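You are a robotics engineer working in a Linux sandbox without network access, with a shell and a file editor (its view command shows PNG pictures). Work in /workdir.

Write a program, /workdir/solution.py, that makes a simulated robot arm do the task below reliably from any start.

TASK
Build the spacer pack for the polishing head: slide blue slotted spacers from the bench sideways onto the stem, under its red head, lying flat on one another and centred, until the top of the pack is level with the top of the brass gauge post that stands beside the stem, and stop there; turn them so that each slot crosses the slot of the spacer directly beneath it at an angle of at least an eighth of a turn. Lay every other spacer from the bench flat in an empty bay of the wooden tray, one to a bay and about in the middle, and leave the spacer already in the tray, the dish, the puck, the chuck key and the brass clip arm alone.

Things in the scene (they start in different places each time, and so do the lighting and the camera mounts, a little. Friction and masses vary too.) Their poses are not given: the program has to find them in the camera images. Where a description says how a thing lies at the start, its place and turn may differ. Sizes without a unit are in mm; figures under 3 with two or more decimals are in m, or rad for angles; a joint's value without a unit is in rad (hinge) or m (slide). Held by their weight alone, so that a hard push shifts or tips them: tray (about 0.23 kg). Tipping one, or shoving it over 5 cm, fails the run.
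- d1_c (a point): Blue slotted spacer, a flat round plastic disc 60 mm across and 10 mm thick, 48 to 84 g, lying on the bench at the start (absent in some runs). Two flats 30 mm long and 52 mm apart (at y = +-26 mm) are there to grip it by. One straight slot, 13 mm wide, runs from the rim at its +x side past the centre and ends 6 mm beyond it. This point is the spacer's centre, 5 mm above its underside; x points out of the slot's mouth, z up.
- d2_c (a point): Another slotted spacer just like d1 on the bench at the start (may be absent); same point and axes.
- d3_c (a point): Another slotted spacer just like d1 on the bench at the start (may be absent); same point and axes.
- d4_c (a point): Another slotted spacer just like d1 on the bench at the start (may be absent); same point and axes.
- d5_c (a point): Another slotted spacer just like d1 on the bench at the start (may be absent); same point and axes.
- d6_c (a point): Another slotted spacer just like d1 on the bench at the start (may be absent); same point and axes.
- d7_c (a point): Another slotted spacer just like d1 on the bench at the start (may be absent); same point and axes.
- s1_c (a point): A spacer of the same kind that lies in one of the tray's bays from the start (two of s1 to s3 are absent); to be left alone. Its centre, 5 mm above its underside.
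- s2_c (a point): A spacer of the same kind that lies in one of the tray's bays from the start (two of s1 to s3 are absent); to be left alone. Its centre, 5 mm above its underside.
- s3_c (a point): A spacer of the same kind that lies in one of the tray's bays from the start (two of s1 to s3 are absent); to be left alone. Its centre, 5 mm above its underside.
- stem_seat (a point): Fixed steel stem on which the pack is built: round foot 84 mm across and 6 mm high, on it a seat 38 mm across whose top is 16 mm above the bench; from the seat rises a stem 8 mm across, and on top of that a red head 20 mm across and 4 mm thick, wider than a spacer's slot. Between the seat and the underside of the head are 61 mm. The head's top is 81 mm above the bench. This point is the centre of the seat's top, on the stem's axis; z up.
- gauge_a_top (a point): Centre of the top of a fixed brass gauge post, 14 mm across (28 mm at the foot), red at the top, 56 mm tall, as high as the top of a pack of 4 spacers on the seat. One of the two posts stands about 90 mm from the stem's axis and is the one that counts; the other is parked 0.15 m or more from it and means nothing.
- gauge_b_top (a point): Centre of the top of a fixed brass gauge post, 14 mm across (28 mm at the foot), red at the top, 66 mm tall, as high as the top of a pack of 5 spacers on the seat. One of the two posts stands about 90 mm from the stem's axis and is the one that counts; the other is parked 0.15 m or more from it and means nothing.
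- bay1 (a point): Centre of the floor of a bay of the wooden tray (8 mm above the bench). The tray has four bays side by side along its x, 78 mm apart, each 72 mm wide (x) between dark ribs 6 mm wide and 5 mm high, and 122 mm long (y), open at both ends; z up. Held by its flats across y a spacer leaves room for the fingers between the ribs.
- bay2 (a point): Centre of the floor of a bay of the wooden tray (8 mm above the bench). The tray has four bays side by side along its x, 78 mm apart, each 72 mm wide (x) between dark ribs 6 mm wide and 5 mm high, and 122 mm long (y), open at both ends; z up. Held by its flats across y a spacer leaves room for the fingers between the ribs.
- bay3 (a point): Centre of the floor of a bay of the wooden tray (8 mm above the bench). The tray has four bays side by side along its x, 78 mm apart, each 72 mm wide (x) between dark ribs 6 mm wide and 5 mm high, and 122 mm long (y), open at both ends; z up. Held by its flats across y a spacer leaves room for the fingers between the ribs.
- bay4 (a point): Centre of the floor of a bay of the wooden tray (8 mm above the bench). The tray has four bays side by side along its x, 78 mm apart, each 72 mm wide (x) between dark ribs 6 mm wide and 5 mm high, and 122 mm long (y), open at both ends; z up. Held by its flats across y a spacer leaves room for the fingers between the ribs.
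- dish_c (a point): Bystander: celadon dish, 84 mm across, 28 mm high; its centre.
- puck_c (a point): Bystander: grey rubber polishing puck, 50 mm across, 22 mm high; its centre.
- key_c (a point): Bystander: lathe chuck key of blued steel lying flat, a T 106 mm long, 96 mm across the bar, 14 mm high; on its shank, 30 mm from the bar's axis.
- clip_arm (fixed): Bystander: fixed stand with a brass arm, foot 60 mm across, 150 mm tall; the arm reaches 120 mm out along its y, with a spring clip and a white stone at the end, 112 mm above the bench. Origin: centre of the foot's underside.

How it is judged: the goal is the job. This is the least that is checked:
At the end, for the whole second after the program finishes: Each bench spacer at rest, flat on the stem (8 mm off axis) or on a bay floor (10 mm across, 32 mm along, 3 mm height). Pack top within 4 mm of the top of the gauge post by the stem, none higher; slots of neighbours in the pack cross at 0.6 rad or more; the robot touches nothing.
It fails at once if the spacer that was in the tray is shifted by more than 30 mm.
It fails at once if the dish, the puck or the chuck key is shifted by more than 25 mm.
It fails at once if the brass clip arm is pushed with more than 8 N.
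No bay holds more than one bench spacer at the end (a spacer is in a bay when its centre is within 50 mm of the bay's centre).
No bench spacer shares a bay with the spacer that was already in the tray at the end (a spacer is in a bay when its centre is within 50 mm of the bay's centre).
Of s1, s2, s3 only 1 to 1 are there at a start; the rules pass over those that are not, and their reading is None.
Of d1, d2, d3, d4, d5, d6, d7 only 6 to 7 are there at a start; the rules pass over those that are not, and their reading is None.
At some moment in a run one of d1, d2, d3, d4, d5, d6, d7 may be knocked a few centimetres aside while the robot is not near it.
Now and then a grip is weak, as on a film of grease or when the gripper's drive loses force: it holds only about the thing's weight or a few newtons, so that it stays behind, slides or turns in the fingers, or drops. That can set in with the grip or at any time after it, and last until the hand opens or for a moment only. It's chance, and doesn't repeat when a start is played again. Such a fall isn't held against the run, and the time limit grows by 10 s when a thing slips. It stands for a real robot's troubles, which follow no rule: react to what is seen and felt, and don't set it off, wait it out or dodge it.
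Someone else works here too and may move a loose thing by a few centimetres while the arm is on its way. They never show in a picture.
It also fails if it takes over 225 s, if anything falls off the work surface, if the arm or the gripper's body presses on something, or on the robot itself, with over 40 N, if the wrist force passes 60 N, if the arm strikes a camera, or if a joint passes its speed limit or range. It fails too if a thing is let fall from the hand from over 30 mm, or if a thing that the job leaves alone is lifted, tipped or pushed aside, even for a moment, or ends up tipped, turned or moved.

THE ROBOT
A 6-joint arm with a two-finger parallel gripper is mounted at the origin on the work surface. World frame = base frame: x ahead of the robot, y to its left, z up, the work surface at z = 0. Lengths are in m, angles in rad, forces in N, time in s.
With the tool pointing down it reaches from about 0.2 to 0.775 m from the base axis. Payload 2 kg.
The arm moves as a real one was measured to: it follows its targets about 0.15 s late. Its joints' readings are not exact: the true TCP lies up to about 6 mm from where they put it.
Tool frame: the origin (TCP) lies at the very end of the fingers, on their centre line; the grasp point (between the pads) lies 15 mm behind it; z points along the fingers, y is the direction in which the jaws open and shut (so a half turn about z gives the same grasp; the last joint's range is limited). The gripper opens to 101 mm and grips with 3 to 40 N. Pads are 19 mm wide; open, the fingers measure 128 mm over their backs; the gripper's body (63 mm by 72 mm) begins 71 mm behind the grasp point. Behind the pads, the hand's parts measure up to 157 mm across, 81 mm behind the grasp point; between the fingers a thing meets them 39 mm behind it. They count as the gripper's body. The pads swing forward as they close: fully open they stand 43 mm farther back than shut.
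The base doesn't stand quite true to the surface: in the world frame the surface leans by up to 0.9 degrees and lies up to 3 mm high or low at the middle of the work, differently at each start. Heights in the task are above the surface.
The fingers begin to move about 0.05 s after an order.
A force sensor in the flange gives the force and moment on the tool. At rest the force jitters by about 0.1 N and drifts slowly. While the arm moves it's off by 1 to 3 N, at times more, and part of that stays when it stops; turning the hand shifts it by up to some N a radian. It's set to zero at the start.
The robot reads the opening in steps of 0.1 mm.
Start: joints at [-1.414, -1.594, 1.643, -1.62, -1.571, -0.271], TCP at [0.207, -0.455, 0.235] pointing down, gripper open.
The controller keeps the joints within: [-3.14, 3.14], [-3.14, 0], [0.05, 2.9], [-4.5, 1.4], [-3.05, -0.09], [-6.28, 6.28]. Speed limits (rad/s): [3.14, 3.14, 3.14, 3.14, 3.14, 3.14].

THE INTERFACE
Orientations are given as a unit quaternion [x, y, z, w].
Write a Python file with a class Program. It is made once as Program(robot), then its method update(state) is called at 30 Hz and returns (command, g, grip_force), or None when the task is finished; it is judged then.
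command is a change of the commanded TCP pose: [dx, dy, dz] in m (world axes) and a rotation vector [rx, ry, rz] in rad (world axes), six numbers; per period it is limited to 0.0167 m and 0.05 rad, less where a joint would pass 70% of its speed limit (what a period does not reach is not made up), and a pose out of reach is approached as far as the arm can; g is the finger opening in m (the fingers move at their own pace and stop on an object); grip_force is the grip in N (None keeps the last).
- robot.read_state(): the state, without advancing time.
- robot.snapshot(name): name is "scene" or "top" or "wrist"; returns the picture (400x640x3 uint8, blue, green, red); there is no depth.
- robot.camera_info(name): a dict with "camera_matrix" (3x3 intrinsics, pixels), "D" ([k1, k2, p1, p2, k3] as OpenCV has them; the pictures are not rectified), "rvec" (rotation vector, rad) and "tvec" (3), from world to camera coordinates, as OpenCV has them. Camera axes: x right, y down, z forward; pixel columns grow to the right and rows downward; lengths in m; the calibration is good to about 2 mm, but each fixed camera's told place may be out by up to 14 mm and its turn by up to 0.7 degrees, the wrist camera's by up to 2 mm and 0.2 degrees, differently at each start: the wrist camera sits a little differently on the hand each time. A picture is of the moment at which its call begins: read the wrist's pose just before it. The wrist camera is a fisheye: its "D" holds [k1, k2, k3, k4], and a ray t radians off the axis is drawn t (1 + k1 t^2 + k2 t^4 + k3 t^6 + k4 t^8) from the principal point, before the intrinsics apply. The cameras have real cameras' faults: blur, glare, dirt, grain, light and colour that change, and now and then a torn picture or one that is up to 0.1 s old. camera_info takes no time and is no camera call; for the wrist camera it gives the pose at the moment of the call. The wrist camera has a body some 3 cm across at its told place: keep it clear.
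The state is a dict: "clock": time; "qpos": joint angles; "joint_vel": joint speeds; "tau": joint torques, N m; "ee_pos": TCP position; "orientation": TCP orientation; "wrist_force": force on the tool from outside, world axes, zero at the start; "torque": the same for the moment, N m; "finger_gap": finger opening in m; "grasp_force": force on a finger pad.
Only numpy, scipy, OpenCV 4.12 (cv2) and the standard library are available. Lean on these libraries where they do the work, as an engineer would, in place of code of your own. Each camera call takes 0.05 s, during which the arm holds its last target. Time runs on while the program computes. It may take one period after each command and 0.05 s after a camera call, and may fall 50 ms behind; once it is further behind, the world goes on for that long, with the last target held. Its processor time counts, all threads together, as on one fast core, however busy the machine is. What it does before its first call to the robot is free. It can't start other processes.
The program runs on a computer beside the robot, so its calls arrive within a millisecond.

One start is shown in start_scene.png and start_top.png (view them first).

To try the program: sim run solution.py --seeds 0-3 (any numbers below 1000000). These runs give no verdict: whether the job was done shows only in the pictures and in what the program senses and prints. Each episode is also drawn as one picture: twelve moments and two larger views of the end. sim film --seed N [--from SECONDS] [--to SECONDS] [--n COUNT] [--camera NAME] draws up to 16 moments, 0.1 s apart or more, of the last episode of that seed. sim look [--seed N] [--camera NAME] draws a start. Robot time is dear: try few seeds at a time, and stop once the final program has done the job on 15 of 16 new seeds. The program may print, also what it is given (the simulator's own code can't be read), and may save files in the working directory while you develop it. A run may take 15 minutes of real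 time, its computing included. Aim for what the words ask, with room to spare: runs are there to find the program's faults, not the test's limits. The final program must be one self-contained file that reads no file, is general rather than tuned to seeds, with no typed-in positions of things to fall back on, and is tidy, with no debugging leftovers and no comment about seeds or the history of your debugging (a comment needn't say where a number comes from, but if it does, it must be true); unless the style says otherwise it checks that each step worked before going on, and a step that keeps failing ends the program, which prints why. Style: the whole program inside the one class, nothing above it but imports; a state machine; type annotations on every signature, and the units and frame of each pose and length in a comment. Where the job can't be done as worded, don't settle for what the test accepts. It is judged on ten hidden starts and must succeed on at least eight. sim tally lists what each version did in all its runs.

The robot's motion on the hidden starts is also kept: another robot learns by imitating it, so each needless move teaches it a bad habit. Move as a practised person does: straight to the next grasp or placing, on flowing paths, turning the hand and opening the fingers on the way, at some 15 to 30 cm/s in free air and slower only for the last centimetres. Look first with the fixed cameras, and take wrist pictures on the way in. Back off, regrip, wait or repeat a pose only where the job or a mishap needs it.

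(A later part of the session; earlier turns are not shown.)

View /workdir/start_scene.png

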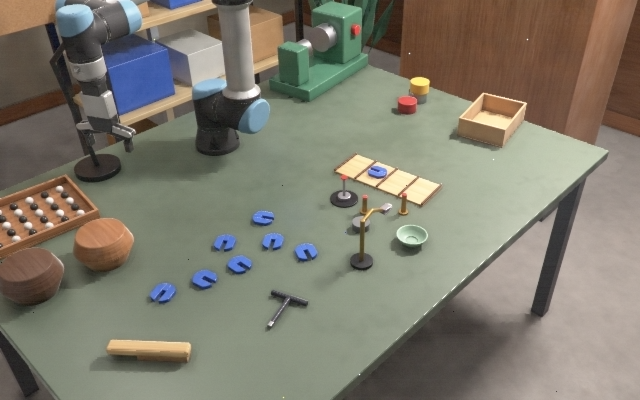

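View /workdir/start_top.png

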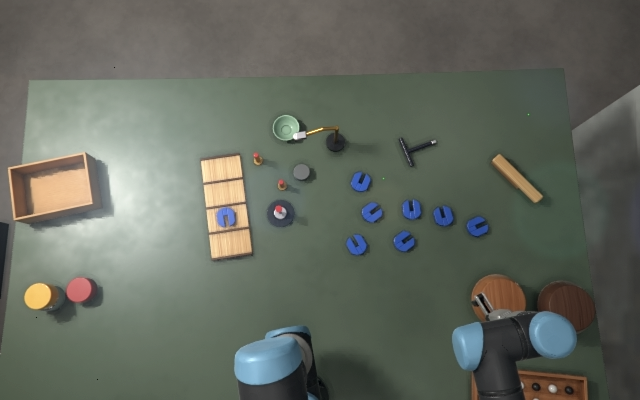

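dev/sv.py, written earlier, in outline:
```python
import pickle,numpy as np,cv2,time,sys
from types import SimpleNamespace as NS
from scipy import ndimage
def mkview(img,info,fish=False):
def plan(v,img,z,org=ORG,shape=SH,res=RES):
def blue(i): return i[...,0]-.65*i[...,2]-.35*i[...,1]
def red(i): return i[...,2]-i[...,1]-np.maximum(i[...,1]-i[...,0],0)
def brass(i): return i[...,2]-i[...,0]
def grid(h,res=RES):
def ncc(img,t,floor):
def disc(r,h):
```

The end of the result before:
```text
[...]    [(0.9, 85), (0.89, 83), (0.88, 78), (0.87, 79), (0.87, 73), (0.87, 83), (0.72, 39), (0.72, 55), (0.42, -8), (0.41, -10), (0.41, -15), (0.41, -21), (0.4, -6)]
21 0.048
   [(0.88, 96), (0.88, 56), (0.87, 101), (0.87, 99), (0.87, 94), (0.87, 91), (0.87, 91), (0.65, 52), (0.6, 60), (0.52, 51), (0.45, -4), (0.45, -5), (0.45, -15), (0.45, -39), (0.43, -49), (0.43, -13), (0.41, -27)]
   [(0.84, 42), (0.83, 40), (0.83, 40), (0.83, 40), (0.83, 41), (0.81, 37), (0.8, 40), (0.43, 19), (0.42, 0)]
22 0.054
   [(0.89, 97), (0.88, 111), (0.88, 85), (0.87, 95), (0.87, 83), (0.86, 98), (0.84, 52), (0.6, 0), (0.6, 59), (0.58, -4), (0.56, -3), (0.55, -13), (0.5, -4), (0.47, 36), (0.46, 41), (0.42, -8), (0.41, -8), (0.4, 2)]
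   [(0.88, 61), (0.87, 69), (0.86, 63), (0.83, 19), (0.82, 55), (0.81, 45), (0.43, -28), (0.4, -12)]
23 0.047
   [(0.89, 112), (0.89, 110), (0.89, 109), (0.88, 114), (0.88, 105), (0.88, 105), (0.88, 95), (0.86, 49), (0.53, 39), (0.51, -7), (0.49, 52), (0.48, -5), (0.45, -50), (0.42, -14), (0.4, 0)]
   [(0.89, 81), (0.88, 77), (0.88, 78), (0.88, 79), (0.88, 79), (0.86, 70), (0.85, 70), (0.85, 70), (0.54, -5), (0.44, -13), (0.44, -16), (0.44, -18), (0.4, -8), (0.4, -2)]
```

```bash
cd /workdir; cat > dev/sv2.py <<'E'
from sv import *
def unit(t):
    t=t-t.mean(); return (t/np.linalg.norm(t)).astype(np.float32)
def sp_t(yaw):
    X,Y=grid(.04); c,s=np.cos(yaw),np.sin(yaw); x=c*X+s*Y; y=c*Y-s*X
    d=np.minimum(np.minimum(.03-np.hypot(x,y),.026-abs(y)),np.maximum(abs(y)-.0065,-.006-x))
    return unit(cv2.GaussianBlur(np.clip(d/RES+.5,0,1),(0,0),1))
YAW=np.arange(-36,36)*np.pi/36
BANK=np.array([sp_t(a).ravel() for a in YAW])
def spacers(b):
    sc=ncc(b,disc(.028,.04)-.6*disc(.008,.04),6); out=[]
    for p,i,j in peaks(sc,.5,.03):
        if not(18<=i<b.shape[0]-18 and 18<=j<b.shape[1]-18): continue
        w=np.lib.stride_tricks.sliding_window_view(b[i-18:i+19,j-18:j+19],(33,33)).reshape(25,-1)
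        w=w-w.mean(1,keepdims=True); s=w@BANK.T/np.sqrt((w*w).sum(1,keepdims=True)+w.shape[1]*9)
        k,a=np.unravel_index(s.argmax(),s.shape)
        out.append((s.max(),*(ORG+RES*np.array([i+k//5-2,j+k%5-2])),YAW[a],s.max()-s[k].mean()))
    return np.array(sorted(out,reverse=True))
def tray_t(yaw,res):
    X,Y=grid(.19,res); c,s=np.cos(yaw),np.sin(yaw); x=c*X+s*Y; y=c*Y-s*X
    inside=np.clip(np.minimum(.159-abs(x),.061-abs(y))/res+.5,0,1)
    near=(abs(x)<.175)&(abs(y)<.08)
    rib=np.clip((.003-abs((x+.039)%.078-.039))/res+.5,0,1)
    t=inside*(1-1.5*rib); t=(t-t[near].mean())*near
    return t.astype(np.float32),near
def bump(f,r,R):
    k=disc(r,R); ring=disc(R,R)-disc(r+.004,R)
    return cv2.filter2D(f,-1,(k/k.sum()-ring/ring.sum()).astype(np.float32))
def px(p): return (int(round((p[1]-ORG[1])/RES)),int(round((p[0]-ORG[0])/RES)))
def best(s):
    ij=np.unravel_index(s.argmax(),s.shape); return ORG+RES*np.array(ij),float(s.max())
GX,GY=np.meshgrid(ORG[0]+RES*np.arange(SH[0]),ORG[1]+RES*np.arange(SH[1]),indexing='ij')
ims=[]
for s in range(24):
    d=pickle.load(open(f'data/p{s}.pkl','rb'))
    vs=[mkview(np.median(d[n],axis=0),d[n+'_info']) for n in ('top','scene')]
    t=time.time()
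    sp=[spacers(plan(v,blue(v.img),.009)) for v in vs]
    if len(sys.argv)>1: print(s,[np.round(a[:,0],2).tolist() for a in sp],[np.round(a[:,4],2).tolist() for a in sp])
    sp=[a[a[:,0]>.75] for a in sp]
    dd=(sp[1][:,None,1:3]-sp[0][None,:,1:3]).reshape(-1,2); dd=dd[np.linalg.norm(dd,axis=1)<.09]
    agree=np.linalg.norm(dd[:,None]-dd[None],axis=2)<.015
    off=dd[agree[agree.sum(1).argmax()]].mean(0)
    vs[0].eye[:2]+=.35*off; vs[1].eye[:2]-=.65*off
    lum=[v.img.mean(2) for v in vs]
    # stem
    T=-disc(.042,.052)+1.6*disc(.018,.052)
    foot=sum(ncc(plan(v,l,.008),T,5) for v,l in zip(vs,lum))
    reds=[red(v.img) for v in vs]
    head=sum(np.clip(bump(plan(v,r,.079),.008,.02)/50,-1,1) for v,r in zip(vs,reds))
    sc=foot+.5*cv2.dilate(head,np.ones((3,3))); stem,s1=best(sc); dist=np.hypot(GX-stem[0],GY-stem[1]); s2=sc[dist>.04].max()
    # posts
    br=[brass(v.img) for v in vs]
    shaft=sum(bump(sum(plan(v,b,z) for z in (.004,.016,.028,.04))/4,.006,.022)/50 for v,b in zip(vs,br))
    tops=[sum(np.clip(bump(plan(v,r,z-.002),.005,.016)/50,-1,1) for v,r in zip(vs,reds)) for z in (.056,.066)]
    sc=shaft+np.maximum(*tops)
    g,g1=best(np.where(abs(dist-.09)<.02,sc,-9)); g2=sc[(abs(dist-.09)<.02)&(np.hypot(GX-g[0],GY-g[1])>.03)].max()
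    pk,p1=best(np.where((dist>.13),sc,-9))
    # stand
    foot=sum(ncc(plan(v,l,.008),-disc(.03,.042),5) for v,l in zip(vs,lum))
    pole=sum(bump(np.median([plan(v,b,z) for z in (.04,.065,.09,.115,.14)],axis=0),.004,.018)/50 for v,b in zip(vs,br))
    sc=np.where(dist>.06,foot+cv2.dilate(np.clip(pole,-1,1),np.ones((3,3))),-9); st,t1=best(sc); t2=sc[np.hypot(GX-st[0],GY-st[1])>.04].max()
    # tray
    t0=time.time()
    res=.005; f=[plan(v,cv2.GaussianBlur(2*v.img[...,2]-v.img[...,0],(0,0),.7),.01,shape=(150,260),res=res) for v in vs]
    tb=[]
    for a in np.arange(-18,18)*np.pi/36:
        tt,near=tray_t(a,res); tt/=np.linalg.norm(tt); nn=near.astype(np.float32)
        sc=0
        for F in f:
            m=cv2.filter2D(F,-1,nn); var=cv2.filter2D(F*F,-1,nn)-m*m/nn.sum()
            sc=sc+cv2.filter2D(F,-1,tt)/np.sqrt(np.maximum(var,0)+25*nn.sum())
        ij=np.unravel_index(sc.argmax(),sc.shape); tb.append((sc.max(),*(ORG+res*np.array(ij)),a))
    tr=max(tb)
    print(s,'off',off.round(3),'stem %.2f/%.2f gauge %.2f/%.2f d=%.3f park %.2f stand %.2f/%.2f tray %.2f'%(s1,s2,g1,g2,np.linalg.norm(g-stem),p1,t1,t2,tr[0]),[round(float(x[px(g)[::-1]]),2) for x in tops],'%.2f %.2f'%(time.time()-t,time.time()-t0))
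    o=np.ascontiguousarray((plan(vs[0],vs[0].img,.008)).astype(np.uint8))
    for p,c,r in ((stem,(0,0,255),17),(g,(255,0,255),7),(pk,(255,0,0),7),(st,(0,0,0),14)): cv2.circle(o,px(p),r,c)
    u=np.array([np.cos(tr[3]),np.sin(tr[3])]);w=np.array([-u[1],u[0]])
    for k in range(-2,3): cv2.line(o,px(tr[1:3]+u*k*.078+w*.061),px(tr[1:3]+u*k*.078-w*.061),(255,0,0))
    for a in sp[0]: p=a[1:3]+.35*off; cv2.line(o,px(p),px(p+.04*np.array([np.cos(a[3]),np.sin(a[3])])),(0,0,255))
    ims.append(o[30:280,50:470])
cv2.imwrite('pics/m0.png',np.vstack([np.hstack(ims[i:i+4]) for i in range(0,24,4)]))
E
cd /workdir; PYTHONPATH=dev python3 dev/sv2.py v
```

View /workdir/pics/m0.png

```text
Traceback (most recent call last):
  File "/workdir/dev/sv2.py", line 1, in <module>
    from sv import *
  File "/workdir/dev/sv.py", line 1, in <module>
    import pickle,numpy as np,cv2,time,sys
ModuleNotFoundError: No module named 'cv2'
```

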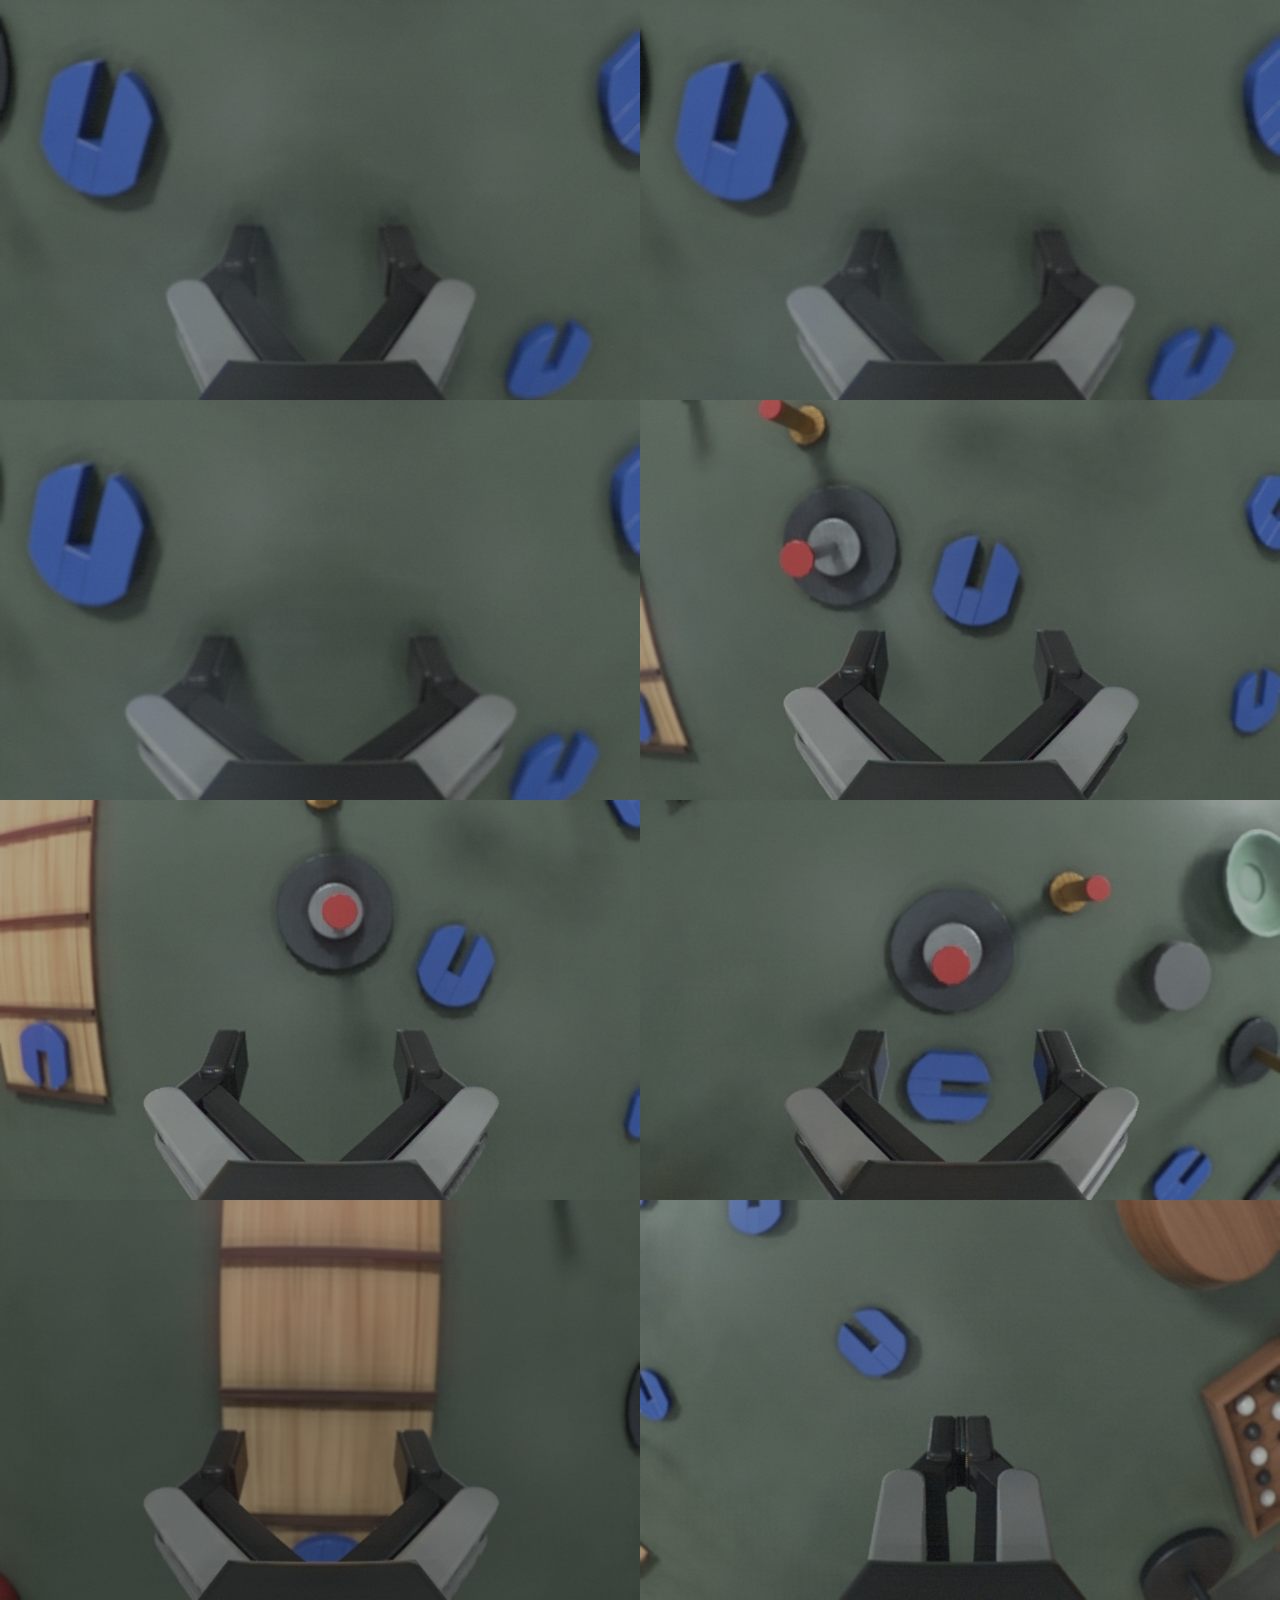

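```bash
cd /workdir; python3 dev/sv2.py v
```

View /workdir/pics/m0.png

```text
0 [[0.96, 0.96, 0.95, 0.95, 0.95, 0.95, 0.94, 0.93, 0.67, 0.57], [0.95, 0.94, 0.94, 0.93, 0.93, 0.92, 0.89, 0.81]] [[0.12, 0.13, 0.12, 0.12, 0.12, 0.1, 0.11, 0.13, 0.02, 0.07], [0.14, 0.14, 0.1, 0.12, 0.1, 0.1, 0.05, 0.02]]
0 off [-0.031  0.021] stem 2.10/1.06 gauge 3.00/1.00 d=0.095 park 2.61 stand 1.96/1.50 tray 0.89 [0.98, 1.67] 1.17 0.76
1 [[0.98, 0.98, 0.98, 0.98, 0.98, 0.98, 0.97, 0.76], [0.93, 0.93, 0.91, 0.9, 0.9, 0.89, 0.83]] [[0.14, 0.14, 0.14, 0.14, 0.13, 0.14, 0.14, 0.17], [0.13, 0.09, 0.12, 0.1, 0.06, 0.05, 0.06]]
1 off [ 0.022 -0.027] stem 2.37/1.05 gauge 3.41/1.76 d=0.091 park 3.30 stand 1.93/1.76 tray 1.17 [1.14, 2.0] 1.13 0.80
2 [[0.98, 0.98, 0.98, 0.97, 0.97, 0.97, 0.96, 0.53], [0.94, 0.92, 0.91, 0.9, 0.87, 0.86, 0.85]] [[0.14, 0.13, 0.13, 0.14, 0.12, 0.13, 0.11, 0.02], [0.1, 0.1, 0.06, 0.06, 0.04, 0.05, 0.05]]
2 off [-0.016  0.011] stem 2.15/0.98 gauge 3.41/1.21 d=0.093 park 3.86 stand 2.47/1.69 tray 0.96 [0.99, 1.38] 1.13 0.76
3 [[0.97, 0.97, 0.97, 0.96, 0.96, 0.95, 0.95, 0.75, 0.64, 0.56, 0.55], [0.95, 0.93, 0.92, 0.9, 0.9, 0.9, 0.85]] [[0.13, 0.12, 0.13, 0.14, 0.12, 0.11, 0.14, 0.04, 0.02, 0.01, 0.05], [0.13, 0.09, 0.07, 0.06, 0.06, 0.06, 0.04]]
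3 off [ 0.01  -0.001] stem 2.43/0.88 gauge 4.08/0.93 d=0.088 park 3.76 stand 2.34/1.77 tray 0.87 [2.0, 1.1] 1.27 0.83
4 [[0.98, 0.98, 0.98, 0.98, 0.98, 0.97, 0.97, 0.97, 0.7], [0.94, 0.93, 0.91, 0.91, 0.9, 0.9, 0.89, 0.85]] [[0.14, 0.14, 0.14, 0.13, 0.13, 0.13, 0.12, 0.12, 0.04], [0.14, 0.13, 0.08, 0.08, 0.06, 0.06, 0.05, 0.06]]
4 off [-0.02   0.001] stem 2.22/0.81 gauge 3.84/0.47 d=0.093 park 3.10 stand 2.15/1.82 tray 1.05 [1.44, 1.74] 1.19 0.78
5 [[0.98, 0.98, 0.97, 0.97, 0.97, 0.97, 0.95, 0.66, 0.59], [0.94, 0.94, 0.94, 0.92, 0.89, 0.87, 0.76]] [[0.13, 0.13, 0.12, 0.11, 0.13, 0.14, 0.15, 0.06, 0.04], [0.12, 0.11, 0.11, 0.08, 0.07, 0.06, 0.14]]
5 off [ 0.003 -0.013] stem 2.44/0.96 gauge 4.41/0.44 d=0.085 park 3.39 stand 2.60/1.96 tray 1.03 [2.0, 1.52] 1.17 0.75
6 [[0.98, 0.98, 0.97, 0.97, 0.97, 0.97, 0.97, 0.97, 0.66], [0.91, 0.9, 0.89, 0.89, 0.89, 0.88, 0.8, 0.76]] [[0.14, 0.14, 0.13, 0.14, 0.12, 0.12, 0.12, 0.12, 0.06], [0.07, 0.07, 0.11, 0.06, 0.06, 0.05, 0.06, 0.06]]
6 off [-0.001  0.006] stem 1.21/1.08 gauge 3.09/0.23 d=0.093 park 2.84 stand 2.00/1.84 tray 1.05 [0.97, 1.12] 1.65 1.18
7 [[0.98, 0.97, 0.97, 0.96, 0.96, 0.95, 0.95, 0.74, 0.66, 0.62], [0.95, 0.94, 0.94, 0.93, 0.92, 0.92, 0.81]] [[0.14, 0.13, 0.12, 0.12, 0.15, 0.12, 0.12, 0.03, 0.04, 0.05], [0.13, 0.12, 0.13, 0.09, 0.07, 0.08, 0.04]]
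7 off [-0.019  0.019] stem 2.12/0.78 gauge 3.51/0.34 d=0.099 park 2.78 stand 2.22/1.69 tray 0.94 [1.31, 1.79] 1.36 0.92
8 [[0.97, 0.97, 0.97, 0.97, 0.97, 0.97, 0.96], [0.95, 0.94, 0.93, 0.92, 0.91, 0.86, 0.85]] [[0.14, 0.14, 0.15, 0.13, 0.12, 0.13, 0.11], [0.14, 0.11, 0.08, 0.07, 0.05, 0.05, 0.05]]
8 off [ 0.03  -0.009] stem 2.34/0.74 gauge 3.06/0.42 d=0.090 park 2.56 stand 1.98/1.65 tray 0.95 [1.65, 1.0] 1.11 0.77
9 [[0.93, 0.93, 0.92, 0.92, 0.91, 0.9, 0.76, 0.69, 0.58], [0.94, 0.93, 0.91, 0.91, 0.91, 0.9, 0.85]] [[0.12, 0.09, 0.1, 0.09, 0.1, 0.1, 0.15, 0.15, 0.03], [0.13, 0.12, 0.07, 0.07, 0.06, 0.07, 0.04]]
9 off [-0.023  0.008] stem 2.50/1.02 gauge 4.00/0.92 d=0.093 park 3.49 stand 2.35/1.98 tray 0.74 [1.1, 2.0] 1.09 0.76
10 [[0.96, 0.96, 0.96, 0.95, 0.95, 0.95, 0.95, 0.61, 0.55, 0.54], [0.94, 0.92, 0.92, 0.92, 0.88, 0.83, 0.78, 0.71]] [[0.12, 0.11, 0.15, 0.11, 0.11, 0.1, 0.11, 0.02, 0.02, 0.05], [0.14, 0.08, 0.09, 0.07, 0.05, 0.02, 0.1, 0.08]]
10 off [0.009 0.015] stem 2.15/0.86 gauge 3.32/1.44 d=0.085 park 3.82 stand 2.42/1.60 tray 0.95 [1.12, 1.17] 1.27 0.84
11 [[0.91, 0.85, 0.84, 0.83, 0.8, 0.77, 0.77, 0.7], [0.96, 0.95, 0.94, 0.94, 0.92, 0.91, 0.9, 0.83]] [[0.09, 0.06, 0.03, 0.05, 0.04, 0.05, 0.02, 0.16], [0.13, 0.11, 0.09, 0.13, 0.08, 0.07, 0.06, 0.02]]
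11 off [ 0.008 -0.014] stem 1.73/0.75 gauge 1.58/0.43 d=0.096 park 1.48 stand 1.96/1.42 tray 0.76 [1.03, 0.21] 1.37 0.83
12 [[0.98, 0.97, 0.97, 0.97, 0.97, 0.96, 0.96, 0.95, 0.71, 0.61, 0.6], [0.95, 0.94, 0.93, 0.93, 0.93, 0.92, 0.91, 0.85]] [[0.13, 0.13, 0.13, 0.13, 0.13, 0.14, 0.12, 0.12, 0.04, 0.03, 0.06], [0.13, 0.13, 0.09, 0.09, 0.09, 0.08, 0.08, 0.04]]
12 off [ 0.023 -0.024] stem 2.39/0.86 gauge 4.39/1.41 d=0.083 park 3.67 stand 2.58/1.85 tray 0.83 [1.69, 2.0] 1.29 0.89
13 [[0.98, 0.98, 0.98, 0.98, 0.97, 0.97, 0.97], [0.95, 0.93, 0.93, 0.91, 0.9, 0.88, 0.84]] [[0.15, 0.14, 0.14, 0.14, 0.13, 0.13, 0.12], [0.13, 0.08, 0.11, 0.07, 0.06, 0.06, 0.05]]
13 off [-0.015 -0.012] stem 2.28/0.78 gauge 3.47/1.02 d=0.098 park 3.30 stand 1.95/1.71 tray 1.10 [2.0, 1.38] 1.36 0.83
14 [[0.98, 0.98, 0.98, 0.98, 0.98, 0.97, 0.96], [0.94, 0.93, 0.91, 0.89, 0.89, 0.85, 0.85]] [[0.14, 0.14, 0.14, 0.13, 0.14, 0.13, 0.12], [0.11, 0.1, 0.06, 0.06, 0.06, 0.05, 0.06]]
14 off [-0.01   0.003] stem 2.36/0.82 gauge 4.32/0.55 d=0.090 park 3.65 stand 2.26/1.63 tray 1.10 [2.0, 1.43] 1.16 0.82
15 [[0.97, 0.97, 0.97, 0.97, 0.97, 0.97, 0.97, 0.73], [0.95, 0.94, 0.93, 0.92, 0.92, 0.91, 0.83]] [[0.13, 0.14, 0.13, 0.13, 0.12, 0.13, 0.12, 0.03], [0.12, 0.13, 0.08, 0.08, 0.08, 0.08, 0.04]]
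15 off [ 0.012 -0.006] stem 2.39/1.07 gauge 3.85/1.08 d=0.088 park 3.33 stand 2.41/1.95 tray 1.04 [1.62, 1.83] 1.12 0.76
16 [[0.98, 0.98, 0.97, 0.97, 0.97, 0.97, 0.96, 0.66, 0.57], [0.94, 0.93, 0.92, 0.92, 0.88, 0.88, 0.85]] [[0.13, 0.13, 0.14, 0.12, 0.12, 0.14, 0.13, 0.04, 0.04], [0.12, 0.09, 0.08, 0.08, 0.07, 0.05, 0.04]]
16 off [0.019 0.026] stem 2.44/1.01 gauge 3.92/1.08 d=0.086 park 3.76 stand 2.22/1.92 tray 1.05 [1.87, 1.13] 1.17 0.82
17 [[0.98, 0.98, 0.98, 0.98, 0.98, 0.98, 0.97, 0.97], [0.94, 0.93, 0.93, 0.92, 0.92, 0.89, 0.88, 0.8, 0.75, 0.6]] [[0.14, 0.13, 0.13, 0.14, 0.14, 0.14, 0.12, 0.11], [0.11, 0.1, 0.13, 0.09, 0.07, 0.05, 0.05, 0.06, 0.13, 0.04]]
17 off [ 0.024 -0.018] stem 1.87/0.76 gauge 3.50/0.88 d=0.093 park 2.99 stand 2.01/1.95 tray 0.78 [1.18, 1.37] 1.05 0.72
18 [[0.95, 0.95, 0.94, 0.93, 0.92, 0.92, 0.83, 0.67], [0.94, 0.93, 0.93, 0.93, 0.92, 0.9, 0.85]] [[0.11, 0.1, 0.1, 0.11, 0.09, 0.1, 0.1, 0.02], [0.11, 0.11, 0.09, 0.08, 0.06, 0.06, 0.04]]
18 off [ 0.018 -0.005] stem 2.36/0.93 gauge 3.84/0.77 d=0.088 park 3.94 stand 2.56/1.90 tray 0.68 [1.03, 1.84] 1.09 0.72
19 [[0.98, 0.98, 0.98, 0.98, 0.98, 0.98, 0.97, 0.97, 0.55], [0.95, 0.95, 0.95, 0.94, 0.93, 0.92, 0.83, 0.76]] [[0.14, 0.14, 0.14, 0.14, 0.14, 0.14, 0.12, 0.13, 0.03], [0.14, 0.13, 0.14, 0.13, 0.11, 0.08, 0.03, 0.16]]
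19 off [-0.035 -0.011] stem 2.25/0.86 gauge 3.64/0.49 d=0.095 park 2.99 stand 2.35/1.67 tray 1.09 [1.48, 1.88] 1.13 0.79
20 [[0.98, 0.97, 0.96, 0.95, 0.95, 0.95, 0.94, 0.93, 0.75], [0.95, 0.94, 0.93, 0.92, 0.9, 0.85, 0.84, 0.74]] [[0.13, 0.14, 0.13, 0.11, 0.12, 0.11, 0.12, 0.11, 0.05], [0.12, 0.09, 0.1, 0.06, 0.06, 0.04, 0.12, 0.13]]
20 off [0.016 0.01 ] stem 2.17/0.82 gauge 3.90/0.35 d=0.083 park 3.37 stand 2.13/1.64 tray 0.96 [1.85, 1.46] 1.13 0.66
21 [[0.98, 0.98, 0.98, 0.98, 0.98, 0.98, 0.97], [0.94, 0.94, 0.94, 0.93, 0.93, 0.93, 0.81]] [[0.14, 0.14, 0.14, 0.14, 0.14, 0.13, 0.13], [0.12, 0.12, 0.1, 0.13, 0.12, 0.11, 0.05]]
21 off [-0.026 -0.003] stem 2.17/1.09 gauge 3.27/0.20 d=0.098 park 2.92 stand 1.73/1.64 tray 1.11 [1.42, 1.23] 0.95 0.64
22 [[0.98, 0.97, 0.97, 0.97, 0.96, 0.95, 0.95, 0.74, 0.61, 0.6, 0.59, 0.55], [0.93, 0.93, 0.92, 0.9, 0.9, 0.83]] [[0.13, 0.13, 0.14, 0.13, 0.12, 0.1, 0.13, 0.04, 0.04, 0.06, 0.03, 0.04], [0.1, 0.13, 0.08, 0.13, 0.06, 0.03]]
22 off [-0.011  0.016] stem 1.25/1.19 gauge 3.25/0.71 d=0.095 park 3.01 stand 2.24/1.90 tray 0.92 [1.03, 1.02] 1.07 0.79
23 [[0.98, 0.98, 0.98, 0.97, 0.97, 0.97, 0.97, 0.95, 0.68], [0.94, 0.94, 0.94, 0.91, 0.91, 0.9, 0.9, 0.82, 0.77]] [[0.14, 0.13, 0.13, 0.13, 0.13, 0.13, 0.12, 0.15, 0.03], [0.12, 0.11, 0.09, 0.07, 0.06, 0.06, 0.06, 0.04, 0.16]]
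23 off [-0.003  0.018] stem 2.10/0.99 gauge 3.83/1.09 d=0.093 park 3.11 stand 1.84/1.73 tray 1.03 [1.91, 1.22] 1.13 0.82
```

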